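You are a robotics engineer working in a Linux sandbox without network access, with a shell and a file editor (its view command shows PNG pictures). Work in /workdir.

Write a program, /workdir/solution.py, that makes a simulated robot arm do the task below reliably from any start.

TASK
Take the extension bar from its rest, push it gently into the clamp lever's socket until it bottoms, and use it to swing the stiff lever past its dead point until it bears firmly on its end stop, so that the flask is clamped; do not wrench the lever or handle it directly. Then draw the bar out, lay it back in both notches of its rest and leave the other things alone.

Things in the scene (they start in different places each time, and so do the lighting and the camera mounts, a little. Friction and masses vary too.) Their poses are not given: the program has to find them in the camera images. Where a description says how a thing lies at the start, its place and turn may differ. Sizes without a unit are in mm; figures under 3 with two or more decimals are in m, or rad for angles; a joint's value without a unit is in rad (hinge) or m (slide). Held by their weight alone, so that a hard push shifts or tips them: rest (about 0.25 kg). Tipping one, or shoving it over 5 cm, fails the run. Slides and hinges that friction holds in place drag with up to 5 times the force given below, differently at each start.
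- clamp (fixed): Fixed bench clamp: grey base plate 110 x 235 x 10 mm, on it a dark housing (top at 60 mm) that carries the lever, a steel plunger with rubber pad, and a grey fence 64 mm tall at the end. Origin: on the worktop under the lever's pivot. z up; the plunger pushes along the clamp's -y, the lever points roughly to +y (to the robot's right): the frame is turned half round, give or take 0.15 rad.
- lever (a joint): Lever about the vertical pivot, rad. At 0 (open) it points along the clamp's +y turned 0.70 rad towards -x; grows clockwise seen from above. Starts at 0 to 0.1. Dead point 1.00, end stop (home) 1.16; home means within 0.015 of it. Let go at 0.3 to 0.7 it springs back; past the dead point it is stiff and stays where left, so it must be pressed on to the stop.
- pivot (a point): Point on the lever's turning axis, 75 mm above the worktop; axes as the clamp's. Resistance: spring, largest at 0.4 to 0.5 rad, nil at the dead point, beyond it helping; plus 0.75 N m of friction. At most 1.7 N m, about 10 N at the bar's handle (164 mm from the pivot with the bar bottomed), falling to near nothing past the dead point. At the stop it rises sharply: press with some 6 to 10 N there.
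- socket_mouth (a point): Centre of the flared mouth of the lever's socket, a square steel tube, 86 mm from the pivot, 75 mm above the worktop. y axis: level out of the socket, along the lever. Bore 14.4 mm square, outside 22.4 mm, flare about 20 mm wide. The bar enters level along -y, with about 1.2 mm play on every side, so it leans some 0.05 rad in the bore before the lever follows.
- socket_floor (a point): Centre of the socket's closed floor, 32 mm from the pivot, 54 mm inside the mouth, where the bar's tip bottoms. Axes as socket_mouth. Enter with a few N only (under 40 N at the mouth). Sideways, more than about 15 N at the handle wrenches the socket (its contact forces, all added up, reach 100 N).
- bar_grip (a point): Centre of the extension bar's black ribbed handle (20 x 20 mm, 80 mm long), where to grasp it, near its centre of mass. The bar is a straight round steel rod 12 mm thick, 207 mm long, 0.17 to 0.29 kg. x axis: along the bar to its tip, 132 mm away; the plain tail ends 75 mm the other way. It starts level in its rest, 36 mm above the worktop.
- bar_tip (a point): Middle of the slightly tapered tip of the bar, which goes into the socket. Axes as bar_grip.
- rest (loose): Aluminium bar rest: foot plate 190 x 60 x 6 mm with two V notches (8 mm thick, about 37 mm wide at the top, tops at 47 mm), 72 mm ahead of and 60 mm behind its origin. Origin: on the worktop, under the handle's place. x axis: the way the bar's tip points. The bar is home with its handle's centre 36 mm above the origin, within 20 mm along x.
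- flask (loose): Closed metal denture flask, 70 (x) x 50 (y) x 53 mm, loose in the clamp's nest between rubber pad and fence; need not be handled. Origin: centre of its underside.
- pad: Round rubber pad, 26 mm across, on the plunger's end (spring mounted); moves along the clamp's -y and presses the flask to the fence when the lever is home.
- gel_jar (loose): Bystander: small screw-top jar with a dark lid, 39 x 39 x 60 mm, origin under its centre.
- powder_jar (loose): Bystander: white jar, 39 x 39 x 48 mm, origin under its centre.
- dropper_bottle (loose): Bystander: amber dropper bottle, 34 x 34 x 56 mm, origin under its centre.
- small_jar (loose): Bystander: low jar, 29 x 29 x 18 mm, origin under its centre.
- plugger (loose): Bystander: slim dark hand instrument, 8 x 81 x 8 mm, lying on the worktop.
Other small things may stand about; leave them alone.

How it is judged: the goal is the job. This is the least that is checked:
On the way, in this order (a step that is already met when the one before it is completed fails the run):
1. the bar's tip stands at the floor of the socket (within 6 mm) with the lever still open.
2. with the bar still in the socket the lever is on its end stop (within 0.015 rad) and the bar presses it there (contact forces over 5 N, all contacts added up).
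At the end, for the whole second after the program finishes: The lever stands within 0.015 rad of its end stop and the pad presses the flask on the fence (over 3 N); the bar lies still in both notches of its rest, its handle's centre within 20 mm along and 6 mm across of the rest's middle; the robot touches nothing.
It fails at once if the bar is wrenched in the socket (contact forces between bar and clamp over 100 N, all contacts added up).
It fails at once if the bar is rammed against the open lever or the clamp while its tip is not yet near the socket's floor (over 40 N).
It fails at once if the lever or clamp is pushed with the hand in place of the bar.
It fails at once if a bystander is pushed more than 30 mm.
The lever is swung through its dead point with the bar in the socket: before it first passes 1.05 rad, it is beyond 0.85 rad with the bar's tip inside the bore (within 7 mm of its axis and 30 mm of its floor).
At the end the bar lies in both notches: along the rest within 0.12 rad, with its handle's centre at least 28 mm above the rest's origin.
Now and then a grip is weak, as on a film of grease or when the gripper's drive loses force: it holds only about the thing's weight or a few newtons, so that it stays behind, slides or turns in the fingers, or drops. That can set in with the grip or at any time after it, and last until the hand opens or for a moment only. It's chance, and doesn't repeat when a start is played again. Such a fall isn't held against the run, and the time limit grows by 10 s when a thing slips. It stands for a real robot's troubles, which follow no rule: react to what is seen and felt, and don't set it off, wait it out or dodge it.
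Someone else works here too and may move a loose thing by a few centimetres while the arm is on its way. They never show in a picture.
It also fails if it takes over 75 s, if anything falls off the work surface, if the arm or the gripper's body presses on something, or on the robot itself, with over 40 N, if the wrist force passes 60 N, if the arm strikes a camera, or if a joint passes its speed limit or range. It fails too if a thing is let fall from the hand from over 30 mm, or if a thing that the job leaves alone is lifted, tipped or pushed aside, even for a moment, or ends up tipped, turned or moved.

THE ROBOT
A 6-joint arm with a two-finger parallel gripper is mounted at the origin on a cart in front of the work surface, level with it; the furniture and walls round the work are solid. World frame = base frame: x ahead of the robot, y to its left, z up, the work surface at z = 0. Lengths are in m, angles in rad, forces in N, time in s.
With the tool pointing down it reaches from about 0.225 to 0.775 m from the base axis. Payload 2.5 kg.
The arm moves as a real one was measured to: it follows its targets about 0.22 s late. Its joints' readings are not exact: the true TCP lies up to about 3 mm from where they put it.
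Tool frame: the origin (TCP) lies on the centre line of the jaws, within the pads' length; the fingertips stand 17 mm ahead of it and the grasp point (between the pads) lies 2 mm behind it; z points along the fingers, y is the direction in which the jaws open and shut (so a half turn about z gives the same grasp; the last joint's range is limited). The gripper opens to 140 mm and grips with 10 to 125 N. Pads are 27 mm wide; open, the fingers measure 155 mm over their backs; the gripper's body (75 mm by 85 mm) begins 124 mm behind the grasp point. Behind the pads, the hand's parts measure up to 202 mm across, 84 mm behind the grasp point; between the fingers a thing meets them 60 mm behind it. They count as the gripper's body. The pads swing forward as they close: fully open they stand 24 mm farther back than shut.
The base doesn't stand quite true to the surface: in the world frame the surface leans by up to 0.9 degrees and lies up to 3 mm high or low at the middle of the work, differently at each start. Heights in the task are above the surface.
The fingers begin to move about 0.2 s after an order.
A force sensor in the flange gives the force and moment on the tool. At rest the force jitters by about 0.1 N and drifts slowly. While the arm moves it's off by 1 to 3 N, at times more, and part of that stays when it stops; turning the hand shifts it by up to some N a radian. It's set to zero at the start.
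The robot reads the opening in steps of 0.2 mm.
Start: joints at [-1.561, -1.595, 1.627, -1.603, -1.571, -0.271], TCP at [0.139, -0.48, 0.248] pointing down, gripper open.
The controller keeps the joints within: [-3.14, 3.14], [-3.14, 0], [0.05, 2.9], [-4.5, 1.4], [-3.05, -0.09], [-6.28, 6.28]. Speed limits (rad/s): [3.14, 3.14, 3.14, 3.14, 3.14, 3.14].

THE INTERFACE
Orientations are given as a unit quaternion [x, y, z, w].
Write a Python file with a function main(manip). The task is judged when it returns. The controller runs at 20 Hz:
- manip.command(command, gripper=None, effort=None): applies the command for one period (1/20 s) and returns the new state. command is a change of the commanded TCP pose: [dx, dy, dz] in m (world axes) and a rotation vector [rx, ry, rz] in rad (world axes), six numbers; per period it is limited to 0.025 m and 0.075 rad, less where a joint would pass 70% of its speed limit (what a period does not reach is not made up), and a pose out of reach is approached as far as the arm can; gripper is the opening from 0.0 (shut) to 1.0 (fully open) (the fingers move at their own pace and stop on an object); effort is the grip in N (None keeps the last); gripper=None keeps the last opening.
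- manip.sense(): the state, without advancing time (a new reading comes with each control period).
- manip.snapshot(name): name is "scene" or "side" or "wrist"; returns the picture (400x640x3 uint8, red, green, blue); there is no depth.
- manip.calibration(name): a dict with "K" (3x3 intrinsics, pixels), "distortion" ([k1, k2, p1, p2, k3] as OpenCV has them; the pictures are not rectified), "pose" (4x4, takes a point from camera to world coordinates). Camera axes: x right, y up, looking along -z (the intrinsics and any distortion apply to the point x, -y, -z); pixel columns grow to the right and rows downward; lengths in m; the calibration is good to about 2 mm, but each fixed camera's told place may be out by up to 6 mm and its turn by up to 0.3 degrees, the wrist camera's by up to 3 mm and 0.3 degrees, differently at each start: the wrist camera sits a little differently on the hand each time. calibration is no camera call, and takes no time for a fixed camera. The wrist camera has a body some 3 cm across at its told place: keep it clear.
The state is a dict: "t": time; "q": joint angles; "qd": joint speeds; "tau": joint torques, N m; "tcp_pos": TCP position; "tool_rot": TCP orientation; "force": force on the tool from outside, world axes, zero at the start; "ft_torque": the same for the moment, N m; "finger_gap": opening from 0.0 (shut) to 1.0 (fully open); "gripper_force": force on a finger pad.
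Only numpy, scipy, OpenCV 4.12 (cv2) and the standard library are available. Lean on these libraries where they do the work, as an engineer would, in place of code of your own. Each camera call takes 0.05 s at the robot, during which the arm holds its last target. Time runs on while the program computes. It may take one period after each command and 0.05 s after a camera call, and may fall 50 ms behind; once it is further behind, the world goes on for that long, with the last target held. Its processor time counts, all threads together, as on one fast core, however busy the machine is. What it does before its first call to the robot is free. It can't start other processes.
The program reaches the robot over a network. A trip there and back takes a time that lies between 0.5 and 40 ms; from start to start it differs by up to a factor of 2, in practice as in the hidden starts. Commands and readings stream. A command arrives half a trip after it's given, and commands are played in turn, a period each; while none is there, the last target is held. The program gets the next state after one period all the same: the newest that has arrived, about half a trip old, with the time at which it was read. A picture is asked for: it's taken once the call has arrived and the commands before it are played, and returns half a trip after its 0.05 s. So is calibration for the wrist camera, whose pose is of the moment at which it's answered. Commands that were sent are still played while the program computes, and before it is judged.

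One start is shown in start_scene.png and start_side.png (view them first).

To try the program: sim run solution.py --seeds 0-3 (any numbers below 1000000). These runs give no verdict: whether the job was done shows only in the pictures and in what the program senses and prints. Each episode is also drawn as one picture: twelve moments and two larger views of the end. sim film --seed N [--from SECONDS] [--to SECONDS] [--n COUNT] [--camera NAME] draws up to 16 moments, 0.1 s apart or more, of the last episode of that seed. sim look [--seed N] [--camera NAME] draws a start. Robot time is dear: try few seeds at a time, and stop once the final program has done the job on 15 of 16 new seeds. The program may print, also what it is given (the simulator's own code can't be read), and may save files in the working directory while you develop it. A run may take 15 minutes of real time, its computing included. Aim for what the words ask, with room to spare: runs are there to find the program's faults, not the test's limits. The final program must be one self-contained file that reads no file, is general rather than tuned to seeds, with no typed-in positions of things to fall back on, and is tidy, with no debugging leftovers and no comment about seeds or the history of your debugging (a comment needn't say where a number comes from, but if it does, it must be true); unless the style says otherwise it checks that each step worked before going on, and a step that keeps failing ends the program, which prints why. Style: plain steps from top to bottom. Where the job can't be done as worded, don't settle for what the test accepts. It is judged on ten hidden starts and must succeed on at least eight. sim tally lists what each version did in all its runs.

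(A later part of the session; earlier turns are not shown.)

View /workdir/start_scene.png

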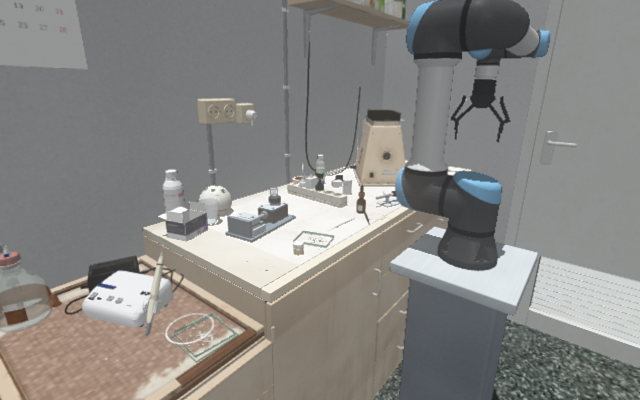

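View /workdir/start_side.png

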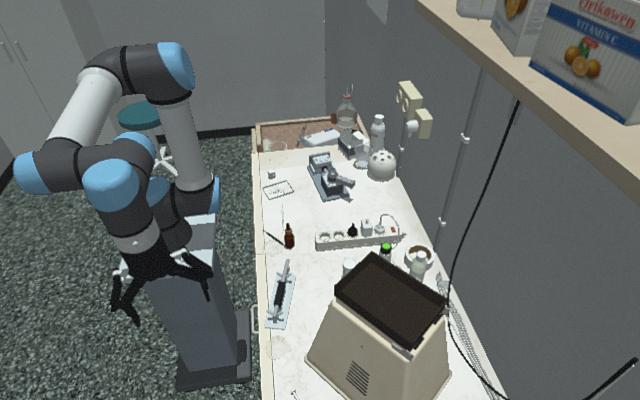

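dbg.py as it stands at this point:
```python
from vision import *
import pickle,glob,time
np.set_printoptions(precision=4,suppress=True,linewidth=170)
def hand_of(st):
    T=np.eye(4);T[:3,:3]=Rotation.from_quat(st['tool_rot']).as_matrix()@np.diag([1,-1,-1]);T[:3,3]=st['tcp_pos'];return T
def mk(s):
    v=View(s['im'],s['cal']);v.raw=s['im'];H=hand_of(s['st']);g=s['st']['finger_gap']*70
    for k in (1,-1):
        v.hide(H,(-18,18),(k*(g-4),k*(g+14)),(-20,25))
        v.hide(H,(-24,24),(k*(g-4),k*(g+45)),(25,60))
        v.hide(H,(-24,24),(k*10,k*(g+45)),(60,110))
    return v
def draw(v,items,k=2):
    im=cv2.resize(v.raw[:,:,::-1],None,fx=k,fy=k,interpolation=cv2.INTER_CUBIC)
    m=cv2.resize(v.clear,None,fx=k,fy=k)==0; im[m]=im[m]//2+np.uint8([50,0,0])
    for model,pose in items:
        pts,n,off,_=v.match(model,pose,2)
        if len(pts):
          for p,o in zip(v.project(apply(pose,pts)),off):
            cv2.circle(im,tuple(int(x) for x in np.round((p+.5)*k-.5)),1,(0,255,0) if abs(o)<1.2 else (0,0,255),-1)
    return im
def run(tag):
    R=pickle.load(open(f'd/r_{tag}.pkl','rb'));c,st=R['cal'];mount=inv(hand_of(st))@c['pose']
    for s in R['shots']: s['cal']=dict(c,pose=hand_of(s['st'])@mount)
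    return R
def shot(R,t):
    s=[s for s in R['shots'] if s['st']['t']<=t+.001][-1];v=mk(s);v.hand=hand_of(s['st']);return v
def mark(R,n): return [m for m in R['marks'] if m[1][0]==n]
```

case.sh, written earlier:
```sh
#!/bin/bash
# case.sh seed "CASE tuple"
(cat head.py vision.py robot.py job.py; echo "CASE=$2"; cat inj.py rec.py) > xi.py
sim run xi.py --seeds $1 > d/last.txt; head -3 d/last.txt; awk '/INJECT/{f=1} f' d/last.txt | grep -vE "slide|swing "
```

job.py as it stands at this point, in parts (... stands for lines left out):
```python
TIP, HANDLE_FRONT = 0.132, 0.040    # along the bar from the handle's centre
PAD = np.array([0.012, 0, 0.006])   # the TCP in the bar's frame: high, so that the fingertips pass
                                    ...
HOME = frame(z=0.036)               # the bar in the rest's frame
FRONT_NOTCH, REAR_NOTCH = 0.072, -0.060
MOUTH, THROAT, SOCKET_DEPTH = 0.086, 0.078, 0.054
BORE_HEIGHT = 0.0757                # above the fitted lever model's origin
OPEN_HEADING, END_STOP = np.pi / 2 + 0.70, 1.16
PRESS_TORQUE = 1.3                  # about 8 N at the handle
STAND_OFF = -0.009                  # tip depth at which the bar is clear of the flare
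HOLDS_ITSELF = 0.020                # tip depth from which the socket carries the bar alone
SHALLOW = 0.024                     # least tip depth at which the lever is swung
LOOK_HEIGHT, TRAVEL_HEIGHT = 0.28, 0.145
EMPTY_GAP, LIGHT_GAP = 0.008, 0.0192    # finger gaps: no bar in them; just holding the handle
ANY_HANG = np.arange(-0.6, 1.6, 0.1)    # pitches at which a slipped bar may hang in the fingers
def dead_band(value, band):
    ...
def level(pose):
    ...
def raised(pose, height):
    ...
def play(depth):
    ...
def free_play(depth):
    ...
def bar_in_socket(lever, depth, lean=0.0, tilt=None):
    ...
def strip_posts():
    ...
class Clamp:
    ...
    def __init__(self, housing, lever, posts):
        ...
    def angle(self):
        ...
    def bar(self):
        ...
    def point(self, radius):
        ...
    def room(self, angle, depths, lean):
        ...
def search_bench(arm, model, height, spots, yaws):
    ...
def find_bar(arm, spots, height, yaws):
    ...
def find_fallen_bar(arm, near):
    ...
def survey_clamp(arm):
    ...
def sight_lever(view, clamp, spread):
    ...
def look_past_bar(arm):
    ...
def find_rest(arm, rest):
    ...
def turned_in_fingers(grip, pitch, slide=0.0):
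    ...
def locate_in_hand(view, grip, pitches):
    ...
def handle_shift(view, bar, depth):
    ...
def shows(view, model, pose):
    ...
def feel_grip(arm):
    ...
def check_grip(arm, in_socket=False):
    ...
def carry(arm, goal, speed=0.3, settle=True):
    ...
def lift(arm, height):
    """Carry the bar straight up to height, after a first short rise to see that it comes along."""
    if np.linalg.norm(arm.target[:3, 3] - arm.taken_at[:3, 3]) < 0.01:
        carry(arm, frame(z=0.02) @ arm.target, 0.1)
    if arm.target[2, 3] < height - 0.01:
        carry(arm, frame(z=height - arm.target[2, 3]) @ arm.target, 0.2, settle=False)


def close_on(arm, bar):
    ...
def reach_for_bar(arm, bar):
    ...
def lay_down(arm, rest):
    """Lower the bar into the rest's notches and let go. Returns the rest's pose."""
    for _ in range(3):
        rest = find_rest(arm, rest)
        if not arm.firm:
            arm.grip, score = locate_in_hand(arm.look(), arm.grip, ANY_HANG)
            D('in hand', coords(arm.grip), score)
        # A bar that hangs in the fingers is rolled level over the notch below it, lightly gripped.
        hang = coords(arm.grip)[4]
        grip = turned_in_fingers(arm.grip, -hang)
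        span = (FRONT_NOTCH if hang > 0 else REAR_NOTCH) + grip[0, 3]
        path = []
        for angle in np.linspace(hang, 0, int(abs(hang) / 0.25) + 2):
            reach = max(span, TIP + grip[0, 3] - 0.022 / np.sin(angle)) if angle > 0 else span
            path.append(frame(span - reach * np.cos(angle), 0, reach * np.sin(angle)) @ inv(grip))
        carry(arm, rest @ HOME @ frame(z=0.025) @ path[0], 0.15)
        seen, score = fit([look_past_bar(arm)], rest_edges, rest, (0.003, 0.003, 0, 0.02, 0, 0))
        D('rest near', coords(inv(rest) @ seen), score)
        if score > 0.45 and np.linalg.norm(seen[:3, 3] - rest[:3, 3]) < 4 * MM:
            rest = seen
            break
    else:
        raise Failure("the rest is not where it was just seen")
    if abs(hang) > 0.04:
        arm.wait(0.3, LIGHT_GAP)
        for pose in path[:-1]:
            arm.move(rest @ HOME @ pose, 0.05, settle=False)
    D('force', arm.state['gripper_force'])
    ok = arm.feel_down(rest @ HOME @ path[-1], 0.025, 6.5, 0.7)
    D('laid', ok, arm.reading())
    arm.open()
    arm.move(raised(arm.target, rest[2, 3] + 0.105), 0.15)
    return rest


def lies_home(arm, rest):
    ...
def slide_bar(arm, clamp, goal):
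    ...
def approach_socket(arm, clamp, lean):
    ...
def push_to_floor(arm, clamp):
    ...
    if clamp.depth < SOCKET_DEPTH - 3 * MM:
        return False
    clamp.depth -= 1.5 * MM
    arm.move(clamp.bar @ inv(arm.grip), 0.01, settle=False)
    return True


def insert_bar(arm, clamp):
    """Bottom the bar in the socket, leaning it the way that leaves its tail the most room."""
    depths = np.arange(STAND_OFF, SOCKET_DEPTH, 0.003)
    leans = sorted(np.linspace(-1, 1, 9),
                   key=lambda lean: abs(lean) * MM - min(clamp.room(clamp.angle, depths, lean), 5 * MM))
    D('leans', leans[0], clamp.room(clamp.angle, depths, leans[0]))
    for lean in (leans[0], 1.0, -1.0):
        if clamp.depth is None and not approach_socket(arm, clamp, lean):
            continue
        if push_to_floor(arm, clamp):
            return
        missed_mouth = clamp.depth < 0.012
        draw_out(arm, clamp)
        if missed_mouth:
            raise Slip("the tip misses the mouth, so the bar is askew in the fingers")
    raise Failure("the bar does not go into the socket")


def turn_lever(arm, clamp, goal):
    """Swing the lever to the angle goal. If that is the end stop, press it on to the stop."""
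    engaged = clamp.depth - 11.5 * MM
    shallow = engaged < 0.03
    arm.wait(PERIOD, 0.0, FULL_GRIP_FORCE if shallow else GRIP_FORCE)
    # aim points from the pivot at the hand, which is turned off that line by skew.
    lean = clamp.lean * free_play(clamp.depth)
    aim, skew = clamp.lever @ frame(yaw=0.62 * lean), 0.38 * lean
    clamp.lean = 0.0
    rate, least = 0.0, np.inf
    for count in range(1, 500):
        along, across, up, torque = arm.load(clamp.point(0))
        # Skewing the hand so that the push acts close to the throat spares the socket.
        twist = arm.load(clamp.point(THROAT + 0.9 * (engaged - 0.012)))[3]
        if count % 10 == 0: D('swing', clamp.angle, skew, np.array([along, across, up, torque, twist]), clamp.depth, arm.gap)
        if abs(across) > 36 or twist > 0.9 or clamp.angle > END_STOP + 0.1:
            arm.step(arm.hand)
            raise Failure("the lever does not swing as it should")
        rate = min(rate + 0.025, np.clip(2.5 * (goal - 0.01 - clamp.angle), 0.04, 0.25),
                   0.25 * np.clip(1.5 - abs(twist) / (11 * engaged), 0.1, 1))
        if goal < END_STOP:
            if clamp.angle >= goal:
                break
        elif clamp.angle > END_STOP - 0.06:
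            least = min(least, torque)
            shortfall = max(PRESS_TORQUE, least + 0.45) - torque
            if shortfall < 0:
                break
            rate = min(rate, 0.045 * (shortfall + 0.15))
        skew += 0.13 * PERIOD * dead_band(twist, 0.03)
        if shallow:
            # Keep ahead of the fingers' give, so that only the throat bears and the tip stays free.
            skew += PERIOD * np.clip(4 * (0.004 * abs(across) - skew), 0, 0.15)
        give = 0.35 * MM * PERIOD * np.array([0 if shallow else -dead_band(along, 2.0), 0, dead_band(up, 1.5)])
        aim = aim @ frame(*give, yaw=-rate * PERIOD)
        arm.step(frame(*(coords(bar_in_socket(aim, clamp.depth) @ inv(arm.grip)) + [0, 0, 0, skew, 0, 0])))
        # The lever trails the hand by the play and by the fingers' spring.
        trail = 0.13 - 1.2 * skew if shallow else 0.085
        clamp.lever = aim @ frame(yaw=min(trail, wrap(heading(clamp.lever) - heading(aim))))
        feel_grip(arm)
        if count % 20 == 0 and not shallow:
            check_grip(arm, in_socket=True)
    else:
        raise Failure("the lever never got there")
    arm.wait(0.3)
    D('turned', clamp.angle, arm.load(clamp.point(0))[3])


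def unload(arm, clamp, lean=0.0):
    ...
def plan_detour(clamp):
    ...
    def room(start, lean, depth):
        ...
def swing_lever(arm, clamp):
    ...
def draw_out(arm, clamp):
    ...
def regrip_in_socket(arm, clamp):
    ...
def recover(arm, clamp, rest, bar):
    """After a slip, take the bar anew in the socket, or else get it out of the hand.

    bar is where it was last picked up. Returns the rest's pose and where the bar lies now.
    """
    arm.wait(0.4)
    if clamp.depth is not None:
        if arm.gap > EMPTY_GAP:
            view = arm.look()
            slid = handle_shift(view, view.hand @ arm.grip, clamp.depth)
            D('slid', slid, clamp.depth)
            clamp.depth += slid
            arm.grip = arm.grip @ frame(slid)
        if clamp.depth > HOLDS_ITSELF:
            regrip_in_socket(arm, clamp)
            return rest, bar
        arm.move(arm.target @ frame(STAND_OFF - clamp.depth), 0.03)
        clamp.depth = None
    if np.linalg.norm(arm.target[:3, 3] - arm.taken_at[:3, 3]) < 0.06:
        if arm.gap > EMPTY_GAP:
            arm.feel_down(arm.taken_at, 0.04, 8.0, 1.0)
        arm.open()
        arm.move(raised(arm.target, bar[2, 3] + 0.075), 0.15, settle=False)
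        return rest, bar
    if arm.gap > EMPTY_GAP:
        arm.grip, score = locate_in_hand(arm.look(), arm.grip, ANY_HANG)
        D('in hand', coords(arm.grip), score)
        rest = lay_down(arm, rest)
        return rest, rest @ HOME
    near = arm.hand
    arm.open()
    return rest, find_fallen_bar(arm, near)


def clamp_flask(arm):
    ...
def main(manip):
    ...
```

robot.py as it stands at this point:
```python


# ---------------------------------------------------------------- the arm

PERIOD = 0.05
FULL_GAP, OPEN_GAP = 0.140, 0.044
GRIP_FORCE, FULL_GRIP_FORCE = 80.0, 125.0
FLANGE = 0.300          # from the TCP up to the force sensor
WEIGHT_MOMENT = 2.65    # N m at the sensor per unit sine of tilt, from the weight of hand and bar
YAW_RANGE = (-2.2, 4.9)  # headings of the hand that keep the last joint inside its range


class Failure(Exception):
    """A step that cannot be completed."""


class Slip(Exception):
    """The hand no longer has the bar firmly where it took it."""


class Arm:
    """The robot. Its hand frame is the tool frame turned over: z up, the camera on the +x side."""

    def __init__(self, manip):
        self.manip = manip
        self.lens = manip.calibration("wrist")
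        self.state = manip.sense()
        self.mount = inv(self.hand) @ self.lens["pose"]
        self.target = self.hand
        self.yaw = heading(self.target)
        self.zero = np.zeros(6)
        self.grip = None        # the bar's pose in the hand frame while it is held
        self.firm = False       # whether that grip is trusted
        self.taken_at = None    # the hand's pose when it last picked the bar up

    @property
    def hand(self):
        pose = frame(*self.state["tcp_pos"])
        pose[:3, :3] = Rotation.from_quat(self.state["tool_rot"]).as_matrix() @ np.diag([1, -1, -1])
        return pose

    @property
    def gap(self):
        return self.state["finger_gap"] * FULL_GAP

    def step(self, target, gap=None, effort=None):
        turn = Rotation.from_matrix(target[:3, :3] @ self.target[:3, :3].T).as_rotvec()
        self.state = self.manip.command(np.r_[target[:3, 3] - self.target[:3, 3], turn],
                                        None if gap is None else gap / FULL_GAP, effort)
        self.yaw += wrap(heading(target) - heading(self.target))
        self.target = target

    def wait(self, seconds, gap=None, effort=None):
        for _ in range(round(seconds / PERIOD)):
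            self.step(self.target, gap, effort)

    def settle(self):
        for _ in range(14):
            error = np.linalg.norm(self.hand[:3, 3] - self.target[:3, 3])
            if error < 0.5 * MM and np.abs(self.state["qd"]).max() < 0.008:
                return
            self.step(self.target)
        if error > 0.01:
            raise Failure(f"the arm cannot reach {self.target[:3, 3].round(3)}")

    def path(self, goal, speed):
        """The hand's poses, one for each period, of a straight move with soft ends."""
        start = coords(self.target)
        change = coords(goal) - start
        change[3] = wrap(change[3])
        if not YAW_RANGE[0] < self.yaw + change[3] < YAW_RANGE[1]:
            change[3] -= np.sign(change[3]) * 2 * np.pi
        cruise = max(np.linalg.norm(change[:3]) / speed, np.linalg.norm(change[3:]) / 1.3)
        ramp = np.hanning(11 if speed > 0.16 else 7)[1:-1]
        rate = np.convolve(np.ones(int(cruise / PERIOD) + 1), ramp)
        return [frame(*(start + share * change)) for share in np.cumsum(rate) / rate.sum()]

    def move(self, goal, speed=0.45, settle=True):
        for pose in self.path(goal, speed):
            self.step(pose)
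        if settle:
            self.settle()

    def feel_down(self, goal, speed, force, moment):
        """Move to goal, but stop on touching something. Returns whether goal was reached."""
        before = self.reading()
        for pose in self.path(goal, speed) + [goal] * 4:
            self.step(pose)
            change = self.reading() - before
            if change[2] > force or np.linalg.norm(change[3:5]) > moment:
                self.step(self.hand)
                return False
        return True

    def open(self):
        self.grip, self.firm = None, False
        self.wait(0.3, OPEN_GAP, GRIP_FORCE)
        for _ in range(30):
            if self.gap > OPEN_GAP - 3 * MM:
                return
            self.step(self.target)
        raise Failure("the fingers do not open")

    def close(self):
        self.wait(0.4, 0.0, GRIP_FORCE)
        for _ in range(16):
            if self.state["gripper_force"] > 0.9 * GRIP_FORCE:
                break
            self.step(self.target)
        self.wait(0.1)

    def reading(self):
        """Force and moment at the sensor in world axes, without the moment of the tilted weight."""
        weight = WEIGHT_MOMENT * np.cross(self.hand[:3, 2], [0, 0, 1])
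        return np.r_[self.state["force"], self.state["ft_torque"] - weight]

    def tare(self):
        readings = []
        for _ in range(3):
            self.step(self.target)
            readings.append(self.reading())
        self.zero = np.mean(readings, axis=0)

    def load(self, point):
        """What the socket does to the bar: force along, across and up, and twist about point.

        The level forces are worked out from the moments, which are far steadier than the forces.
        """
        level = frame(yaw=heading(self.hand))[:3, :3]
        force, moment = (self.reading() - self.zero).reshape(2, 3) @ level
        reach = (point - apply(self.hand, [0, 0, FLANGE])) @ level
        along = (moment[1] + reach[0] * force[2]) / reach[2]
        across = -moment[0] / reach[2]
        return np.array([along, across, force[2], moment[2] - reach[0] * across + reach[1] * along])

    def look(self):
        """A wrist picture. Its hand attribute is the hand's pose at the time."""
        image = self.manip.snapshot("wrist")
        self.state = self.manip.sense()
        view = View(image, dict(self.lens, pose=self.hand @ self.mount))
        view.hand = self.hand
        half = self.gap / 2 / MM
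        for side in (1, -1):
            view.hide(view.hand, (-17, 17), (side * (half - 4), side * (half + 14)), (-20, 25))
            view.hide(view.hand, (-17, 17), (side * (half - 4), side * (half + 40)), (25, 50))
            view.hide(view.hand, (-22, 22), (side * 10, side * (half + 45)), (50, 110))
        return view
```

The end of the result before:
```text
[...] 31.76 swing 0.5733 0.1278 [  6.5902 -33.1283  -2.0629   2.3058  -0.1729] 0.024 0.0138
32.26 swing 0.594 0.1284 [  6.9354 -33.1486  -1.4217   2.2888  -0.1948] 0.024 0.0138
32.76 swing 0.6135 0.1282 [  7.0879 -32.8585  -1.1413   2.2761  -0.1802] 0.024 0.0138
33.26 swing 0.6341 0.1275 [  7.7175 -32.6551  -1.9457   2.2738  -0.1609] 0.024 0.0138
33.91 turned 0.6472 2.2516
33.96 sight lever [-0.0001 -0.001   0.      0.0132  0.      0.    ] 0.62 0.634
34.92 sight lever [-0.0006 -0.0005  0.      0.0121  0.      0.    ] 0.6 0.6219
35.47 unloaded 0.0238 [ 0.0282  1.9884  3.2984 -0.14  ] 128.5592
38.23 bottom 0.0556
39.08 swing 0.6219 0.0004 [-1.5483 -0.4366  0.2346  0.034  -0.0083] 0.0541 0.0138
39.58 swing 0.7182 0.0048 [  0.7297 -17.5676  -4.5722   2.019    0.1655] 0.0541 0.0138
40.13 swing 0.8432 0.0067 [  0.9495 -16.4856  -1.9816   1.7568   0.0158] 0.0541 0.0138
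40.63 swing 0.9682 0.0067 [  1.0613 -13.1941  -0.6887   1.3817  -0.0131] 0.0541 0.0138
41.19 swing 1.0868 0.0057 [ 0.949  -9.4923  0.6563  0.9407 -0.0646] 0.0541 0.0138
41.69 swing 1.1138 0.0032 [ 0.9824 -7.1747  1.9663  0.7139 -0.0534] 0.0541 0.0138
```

```bash
cd /workdir; python3 - <<'E'
s=open('job.py').read()
def rep(a,b):
    global s
    assert a in s,a
    s=s.replace(a,b)
rep("0.004 * abs(across)","0.0032 * abs(across)")
rep("abs(across) > 36","abs(across) > 38")
rep('''    if np.linalg.norm(arm.target[:3, 3] - arm.taken_at[:3, 3]) < 0.01:
        carry(arm, frame(z=0.02) @ arm.target, 0.1)
    if arm.target[2, 3] < height - 0.01:
        carry(arm, frame(z=height - arm.target[2, 3]) @ arm.target, 0.2, settle=False)
''','''    if arm.taken_at is not None:
        carry(arm, frame(z=0.02) @ arm.target, 0.1)
    if arm.target[2, 3] < height - 0.01:
        carry(arm, frame(z=height - arm.target[2, 3]) @ arm.target, 0.2, settle=False)
    arm.taken_at = None
''')
rep("    if np.linalg.norm(arm.target[:3, 3] - arm.taken_at[:3, 3]) < 0.06:\n        if arm.gap > EMPTY_GAP:\n            arm.feel_down(arm.taken_at, 0.04, 8.0, 1.0)","    if arm.taken_at is not None:\n        if arm.gap > EMPTY_GAP:\n            arm.feel_down(arm.taken_at, 0.05, 8.0, 1.0)")
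rep('''    for _ in range(3):
        rest = find_rest(arm, rest)
''','''    for attempt in range(3):
        before, rest = rest, find_rest(arm, rest)
''')
rep('''            rest = seen
            break
    else:''','''            rest = seen
            break
        if attempt and np.linalg.norm(before[:3, 3] - rest[:3, 3]) < 3 * MM:
            break   # hard to see from close by, but twice seen in this place from above
    else:''')
open('job.py','w').write(s)
s=open('robot.py').read()
rep("self.grip, self.firm = None, False","self.grip, self.firm, self.taken_at = None, False, None")
rep("the hand's pose when it last picked the bar up","the hand's pose at the pick-up, until the bar is lifted clear")
open('robot.py','w').write(s)
E
cat > moved.py <<'E'
_rb=reach_for_bar;_ld=lay_down
def reach_for_bar(arm,bar): D('INJECT stale bar');return _rb(arm,bar@frame(.025,.03,0,.2))
def lay_down(arm,rest): D('INJECT stale rest');return _ld(arm,rest@frame(.035,.025,0,-.2))
E
cat head.py vision.py robot.py job.py moved.py rec.py > xt.py; sim run xt.py --seeds 27-28 | grep -vE "slide|swing |search|sight"; ./case.sh 29 "('find_rest',0.7,'drop')"; ./case.sh 30 "('draw_out',1.5,'grease',.0203)"
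```

```text
seed 27: stopped at 75.00 s: out of time (75.0 s, 5.25 s of it while the program computed)
  peaks (forces smoothed over 0.04 s; joint_speed as a share of its limit): {'wrist_N': 6.38, 'joint_speed': 0.33}
  printed:
    TAG 97378
    [9.22] lever [ 0.5719  0.1308  0.0048 -1.3633  0.      0.    ] 0.9553 0.0228
    [10.82] INJECT stale bar
    [13.39] bar [ 0.416  -0.2768  0.041   2.0291  0.      0.    ] 0.2738 0.1238
    [13.50] bar again [ 0.4447 -0.3368  0.0347  1.8155  0.      0.    ] 0.4898
    [18.16] bar [ 0.4566 -0.2983  0.0361  1.7941  0.      0.    ] 0.9898 0.8398
    [19.16] bar near [-0.0001  0.0001  0.     -0.0004  0.      0.    ] 0.9135
    [20.81] grip [-0.0125 -0.0021 -0.0064 -0.0019 -0.0007  0.0004] 0.9296 0.0163 80.0547
    [20.86] leans 0.0 0.0137
    [25.12] tip off [-0.0118 -0.0022 -0.0068 -0.004  -0.0435  0.0006] 0.9437 0.8732
    Slip at 25.0 s: the bar turned in the fingers.
    [25.82] in hand [-0.0117 -0.0022 -0.0067 -0.004  -0.0439  0.0004] 0.9437
    [25.82] INJECT stale rest
    [28.37] rest [ 0.0604  0.0633  0.0019 -0.0102  0.      0.    ] 0.4178
    [29.63] rest [-0.0334 -0.0341  0.0082  0.196   0.      0.    ] 0.9574
    [31.09] rest [-0.0008  0.      0.0051 -0.0002  0.      0.    ] 1.0
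    [31.39] in hand [-0.0126 -0.0021 -0.0084 -0.0025 -0.0309  0.0002] 0.9859
    [32.69] rest near [-0.0004  0.0003  0.     -0.0012  0.      0.    ] 0.7895
    [32.69] force 79.3995
    [34.19] laid True [-7.9723  3.0049 -1.738   0.128   0.2662  0.051 ]
    [35.69] INJECT stale bar
    [38.23] bar [ 0.4256 -0.2902  0.0385  2.0212  0.      0.    ] 0.2936 0.1436
    [38.35] bar again [ 0.4446 -0.304   0.0277  1.6522  0.      0.    ] 0.4369
    [43.30] bar [ 0.4603 -0.3028  0.0369  1.7931  0.      0.    ] 0.9061 0.7561
    [44.30] bar near [-0.0002  0.0004  0.     -0.0023  0.      0.    ] 0.9048
    [45.96] grip [-0.0124 -0.0027 -0.0062 -0.0027 -0.0005  0.0001] 0.9306 0.0163 80.4712
    [46.01] leans 0.0 0.0137
    [50.33] tip off [-0.0117 -0.0027 -0.0072 -0.004  -0.048   0.0003] 0.9167 0.8333
    Slip at 50.2 s: the bar turned in the fingers.
    [51.04] in hand [-0.0117 -0.0027 -0.0071 -0.0042 -0.0494  0.0001] 0.9028
    [51.04] INJECT stale rest
    [53.62] rest [ 0.0649  0.0672  0.0032 -0.0076  0.      0.    ] 0.4094
    [54.87] rest [-0.0278 -0.0329  0.0085  0.1972  0.      0.    ] 0.9479
    [56.28] rest [-0.0008  0.0001  0.0056  0.0002  0.      0.    ] 0.9718
    [56.55] in hand [-0.0126 -0.0027 -0.0092 -0.002  -0.0341  0.0001] 0.9718
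    [57.85] rest near [-0.0004  0.0004  0.     -0.0014  0.      0.    ] 0.7368
    [57.85] force 79.9425
    [59.35] laid True [-7.7444  3.6633 -2.0804  0.1304  0.2662  0.0561]
    [60.85] INJECT stale bar
    [63.48] bar [ 0.4256 -0.2809  0.0421  2.0014  0.      0.    ] 0.2643 0.1143
    [63.59] bar again [ 0.4473 -0.3037  0.0278  1.6471  0.      0.    ] 0.4519
    [68.50] bar [ 0.4632 -0.3026  0.037   1.7909  0.      0.    ] 0.9451 0.7951
    [69.50] bar near [-0.0002  0.0002  0.     -0.0005  0.      0.    ] 0.9135
    [71.15] grip [-0.0123 -0.0024 -0.0062 -0.0013 -0.0004  0.0004] 0.9437 0.0161 80.5501
    [71.15] leans 0.0 0.0137
seed 28: ran (52.88 s, 1.55 s of it while the program computed)
  peaks (forces smoothed over 0.04 s; joint_speed as a share of its limit): {'wrist_N': 19.47, 'joint_speed': 0.34}
  printed:
    TAG 77294
    [9.43] lever [ 0.5557  0.2632  0.0046 -0.7941  0.      0.    ] 0.9551 0.044
    [11.28] INJECT stale bar
    [13.86] bar [ 0.4141 -0.2341  0.0397  2.0229  0.      0.    ] 0.3808 0.2308
    [13.97] bar again [ 0.4426 -0.2571  0.0393  1.7747  0.      0.    ] 0.8806
    [16.13] bar [ 0.4421 -0.2571  0.038   1.7666  0.      0.    ] 1.0872 0.9372
    [17.13] bar near [-0.0002  0.0001  0.      0.0007  0.      0.    ] 0.8558
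    [18.79] grip [-0.0126  0.0011 -0.0063 -0.0007 -0.0005  0.0003] 0.7917 0.0163 79.956
    [18.84] leans 0.0 0.05
    [29.93] bottom 0.0551
    [36.80] turned 1.1372 1.5228
    [38.36] unloaded 0.0528 [-0.3013  0.0779  0.4946 -0.0151] 79.6408
    [42.03] INJECT stale rest
    [44.33] rest [0.0483 0.0572 0.0007 0.0003 0.     0.    ] 0.5109
    [45.61] rest [-0.0235 -0.031  -0.0105  0.1906  0.      0.    ] 0.9796
    [47.06] rest [-0.0006  0.0004 -0.0036  0.0023  0.      0.    ] 0.9718
    [48.42] rest near [-0.0001  0.0018  0.     -0.0235  0.      0.    ] 0.7792
    [48.42] force 79.5996
    [49.87] laid True [-1.4115  2.8677  2.9793  0.28   -0.3941  0.0934]
    [51.50] home [ 0.     -0.0007 -0.001   0.0009  0.      0.    ] 0.8981
    Done: the lever is on its end stop and the bar is back in its rest.
seed 27 drawn, picture: /workdir/pics/film_58_27.png
seed 28 drawn, picture: /workdir/pics/film_58_28.png
2 run
seed 29: ran (58.98 s, 1.52 s of it while the program computed)
  peaks (forces smoothed over 0.04 s; joint_speed as a share of its limit): {'wrist_N': 17.88, 'joint_speed': 0.5}
  printed:
    [40.73] INJECT ('find_rest', 0.7, 'drop')
    Slip at 41.0 s: the grip fell to 0 N.
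    [43.88] search bar_edges [ 0.4522 -0.1905  0.0273  1.3583  0.      0.    ] 0.9565
    [44.02] home [ 0.0273 -0.0201 -0.0001  0.0038  0.      0.    ] 0.44
    [46.90] bar [ 0.4531 -0.1911  0.034   1.3619  0.1885  0.0007] 0.8244 0.5933
    [48.00] bar near [-0.0001 -0.0002  0.      0.0003  0.      0.    ] 0.8846
    [49.66] grip [-0.0121  0.0002 -0.0064  0.0009 -0.0001  0.0011] 0.875 0.0178 78.2219
    [53.23] rest [-0.0006 -0.0007 -0.0056  0.0003  0.      0.    ] 0.7324
    [54.59] rest near [ 0.0002 -0.0001  0.      0.0004  0.      0.    ] 0.5342
    [54.59] force 78.1914
    [55.94] laid False [-13.4335  -7.2948  11.7013   0.2359   0.4131   0.2811]
    [57.61] home [-0.     -0.0003  0.0001  0.0129  0.      0.    ] 0.9815
    Done: the lever is on its end stop and the bar is back in its rest.
seed 29 drawn, picture: /workdir/pics/film_59_29.png
1 run
seed 30: ran (54.34 s, 1.48 s of it while the program computed)
  peaks (forces smoothed over 0.04 s; joint_speed as a share of its limit): {'wrist_N': 27.41, 'joint_speed': 0.46}
  printed:
    [37.03] INJECT ('draw_out', 1.5, 'grease', 0.0203)
    [37.43] true force 0.0 0.0203
    Slip at 37.5 s: the bar slid in the fingers.
    [37.99] slid 0.0145 0.0108
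    [38.04] sight lever [0.0002 0.0007 0.     0.0016 0.     0.    ] 0.4 1.1624
    [38.09] true force 0.0 0.0203
    [38.59] true force 0.0 0.0203
    [40.05] sight lever [-0.0002 -0.0002  0.      0.0062  0.      0.    ] 0.38 1.1577
    [41.55] regrip 0.0111 [-0.0157  0.0002 -0.006  -0.0014  0.      0.    ] 0.0147
    [46.27] tip off [-0.018  -0.0006 -0.0174  0.0081 -0.0343  0.0005] 0.9118 0.5072
    Slip at 46.2 s: the bar turned in the fingers.
    [46.97] in hand [-0.0167 -0.0011 -0.0047  0.014   0.1095  0.0014] 0.8571
    [48.62] rest [ 0.002  -0.0002  0.0082 -0.0001  0.      0.    ] 0.9861
    [48.93] in hand [-0.0167 -0.0012 -0.0053  0.0145  0.1082  0.0013] 0.7183
    [50.29] rest near [-0.0004 -0.0002  0.      0.0007  0.      0.    ] 0.8333
    [51.34] force 12.999
    [51.49] laid False [-2.7162 -1.9969 26.9217  0.6424  2.0415  0.1032]
    [52.99] home [-0.0001  0.0014 -0.0004 -0.0097  0.      0.    ] 0.8019
    Done: the lever is on its end stop and the bar is back in its rest.
seed 30 drawn, picture: /workdir/pics/film_60_30.png
1 run
```

```bash
cd /workdir; cat head.py vision.py robot.py job.py rec.py | sed 's/^def insert_bar(arm, clamp):/def insert_bar(arm, clamp):\n    approach_socket(arm,clamp,0);raise Failure("x")/; s/^            print(f"Slip at.*/            print(why);return/' > xt.py; sim run xt.py --seeds 27 | grep -vE "search"; cat > t11.py <<'E'
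from dbg import *
R=run(97378);t0,m=mark(R,'grip')[0];G=frame(*m[1]);ims=[]
for s in R['shots']:
    t=s['st']['t']
    if t>=t0-.01:
        v=shot(R,t);print(round(t,1),v.match(tip_edge,v.hand@G,4)[2].round(1),v.match(handle_front_edge,v.hand@G,4)[2].round(1));ims.append(draw(v,[(bar_edges,v.hand@G)],4)[:900,1040:1300])
cv2.imwrite('d/m.png',np.hstack(ims[:2]+ims[-5:]))
for f in sorted(glob.glob('d/r_*.pkl')):
    R=run(f[4:-4]);g=mark(R,'grip');sl=mark(R,'slide')
    if not g or not sl: continue
    t0,m=[x for x in g if x[0]<sl[0][0]][-1];G=frame(*m[1])
    print(f,[round(float(np.nanmedian((v:=shot(R,s['st']['t'])).match(tip_edge,v.hand@G,4)[2])),1) for s in R['shots'] if t0-.01<s['st']['t']<sl[0][0]-.3])
E
python3 t11.py 2>/dev/null
```

View /workdir/d/m.png

```text
seed 27: ran (21.21 s, 0.62 s of it while the program computed)
  peaks (forces smoothed over 0.04 s; joint_speed as a share of its limit): {'wrist_N': 6.29, 'joint_speed': 0.33}
  printed:
    TAG 97378
    [9.13] lever [ 0.5719  0.1308  0.0048 -1.3633  0.      0.    ] 0.9553 0.0232
    [12.98] bar [ 0.4567 -0.2983  0.0361  1.7943  0.      0.    ] 1.0176 0.8676
    [13.98] bar near [-0.0001  0.0002  0.     -0.0006  0.      0.    ] 0.9135
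    [15.64] grip [-0.0125 -0.0021 -0.0064 -0.002  -0.0007  0.0004] 0.9296 0.0163 80.0534
    [19.91] tip off [-0.0118 -0.0022 -0.0068 -0.004  -0.0432  0.0006] 0.9296 0.8592
    the bar turned in the fingers
    Done: the lever is on its end stop and the bar is back in its rest.
seed 27 drawn, picture: /workdir/pics/film_61_27.png
1 run
15.6 [-0.1  0.   0.1  0.2  0.1 -0.1] [ 0.2 -0.  -0.1 -0.2 -0.2 -0.2 -0.   0.3]
16.5 [-0.1  0.1  0.2  0.1  0.1 -0.4] [ 0.1 -0.1 -0.1 -0.2 -0.2 -0.1  0.   0.4]
17.3 [-0.   0.1  0.2  0.2  0.1 -0.1] [ 0.2 -0.  -0.1 -0.2 -0.2 -0.1  0.1  0.4]
18.2 [-0.1  0.1  0.2  0.2  0.1 -0.1] [ 0.9  0.5  0.1 -0.1 -0.3 -0.2 -0.1  0.2]
19.8 [1.  3.6 3.  2.9 2.2 1.9] [ 0.4  0.1 -0.1 -0.   0.   0.2  1.1  0.7]
d/r_111.pkl [0.2, 0.3, 0.3, 0.1, 0.1, -0.1, -0.4]
d/r_11256.pkl [-0.0, -0.0, -0.0, 0.0, 0.1, -0.0, -0.0]
d/r_13380.pkl [0.6, 0.2, 0.3, 0.3, 0.1, 0.1, 0.4, 0.4]
d/r_14661.pkl [0.1, 0.1, 0.1, 0.1, 0.1, 0.2, 0.2]
d/r_19393.pkl [-0.8, -0.9, -0.7, -0.8, -0.6, -0.9, -0.5, -0.7]
d/r_3546.pkl [0.3, 0.2, 0.3, 0.3, 0.2, -0.5, -1.9]
d/r_6221.pkl [0.5, 0.4, 0.5, 0.5, 0.5, 0.1, -0.5, -0.7]
d/r_73768.pkl [-0.1, -0.1, -0.5, -0.2, -0.8, -0.6, -0.6]
d/r_76076.pkl [0.1, 0.2, 0.1, 0.0, 0.0, 0.1, -0.6, -0.7]
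d/r_77294.pkl [0.7, 0.5, 0.4, 0.4, 0.4, -0.7, -1.0]
d/r_78565.pkl [0.0, 0.4, 0.5, -0.5, 0.4, 0.4, 0.0, 1.8]
d/r_82956.pkl [0.5, -0.1, -0.1, 0.6, 0.6, 0.6, 0.7]
d/r_90265.pkl [0.1, 0.3, 0.2, 0.5, 0.2, -0.2, -0.9]
d/r_91180.pkl [-0.7, -0.8, -0.7, 0.2, 0.1, -0.2, 0.1, 0.2]
d/r_92893.pkl [-0.5, -0.3, -0.0, -0.4, -0.1, -0.1, -0.1]
d/r_95680.pkl [-0.1, -0.2, -0.2, -0.1, -0.0, 0.4, -0.6, -0.6]
d/r_9588.pkl [-0.1, -0.1, -0.2, -0.2, 0.1, -0.1, -0.1]
d/r_96636.pkl [0.1, -0.0, -0.1, 0.0, -0.1, 0.0, -0.1, -0.0]
d/r_96936.pkl [0.4, 0.3, 0.3, 0.2, 0.1, 0.3, 0.1]
```

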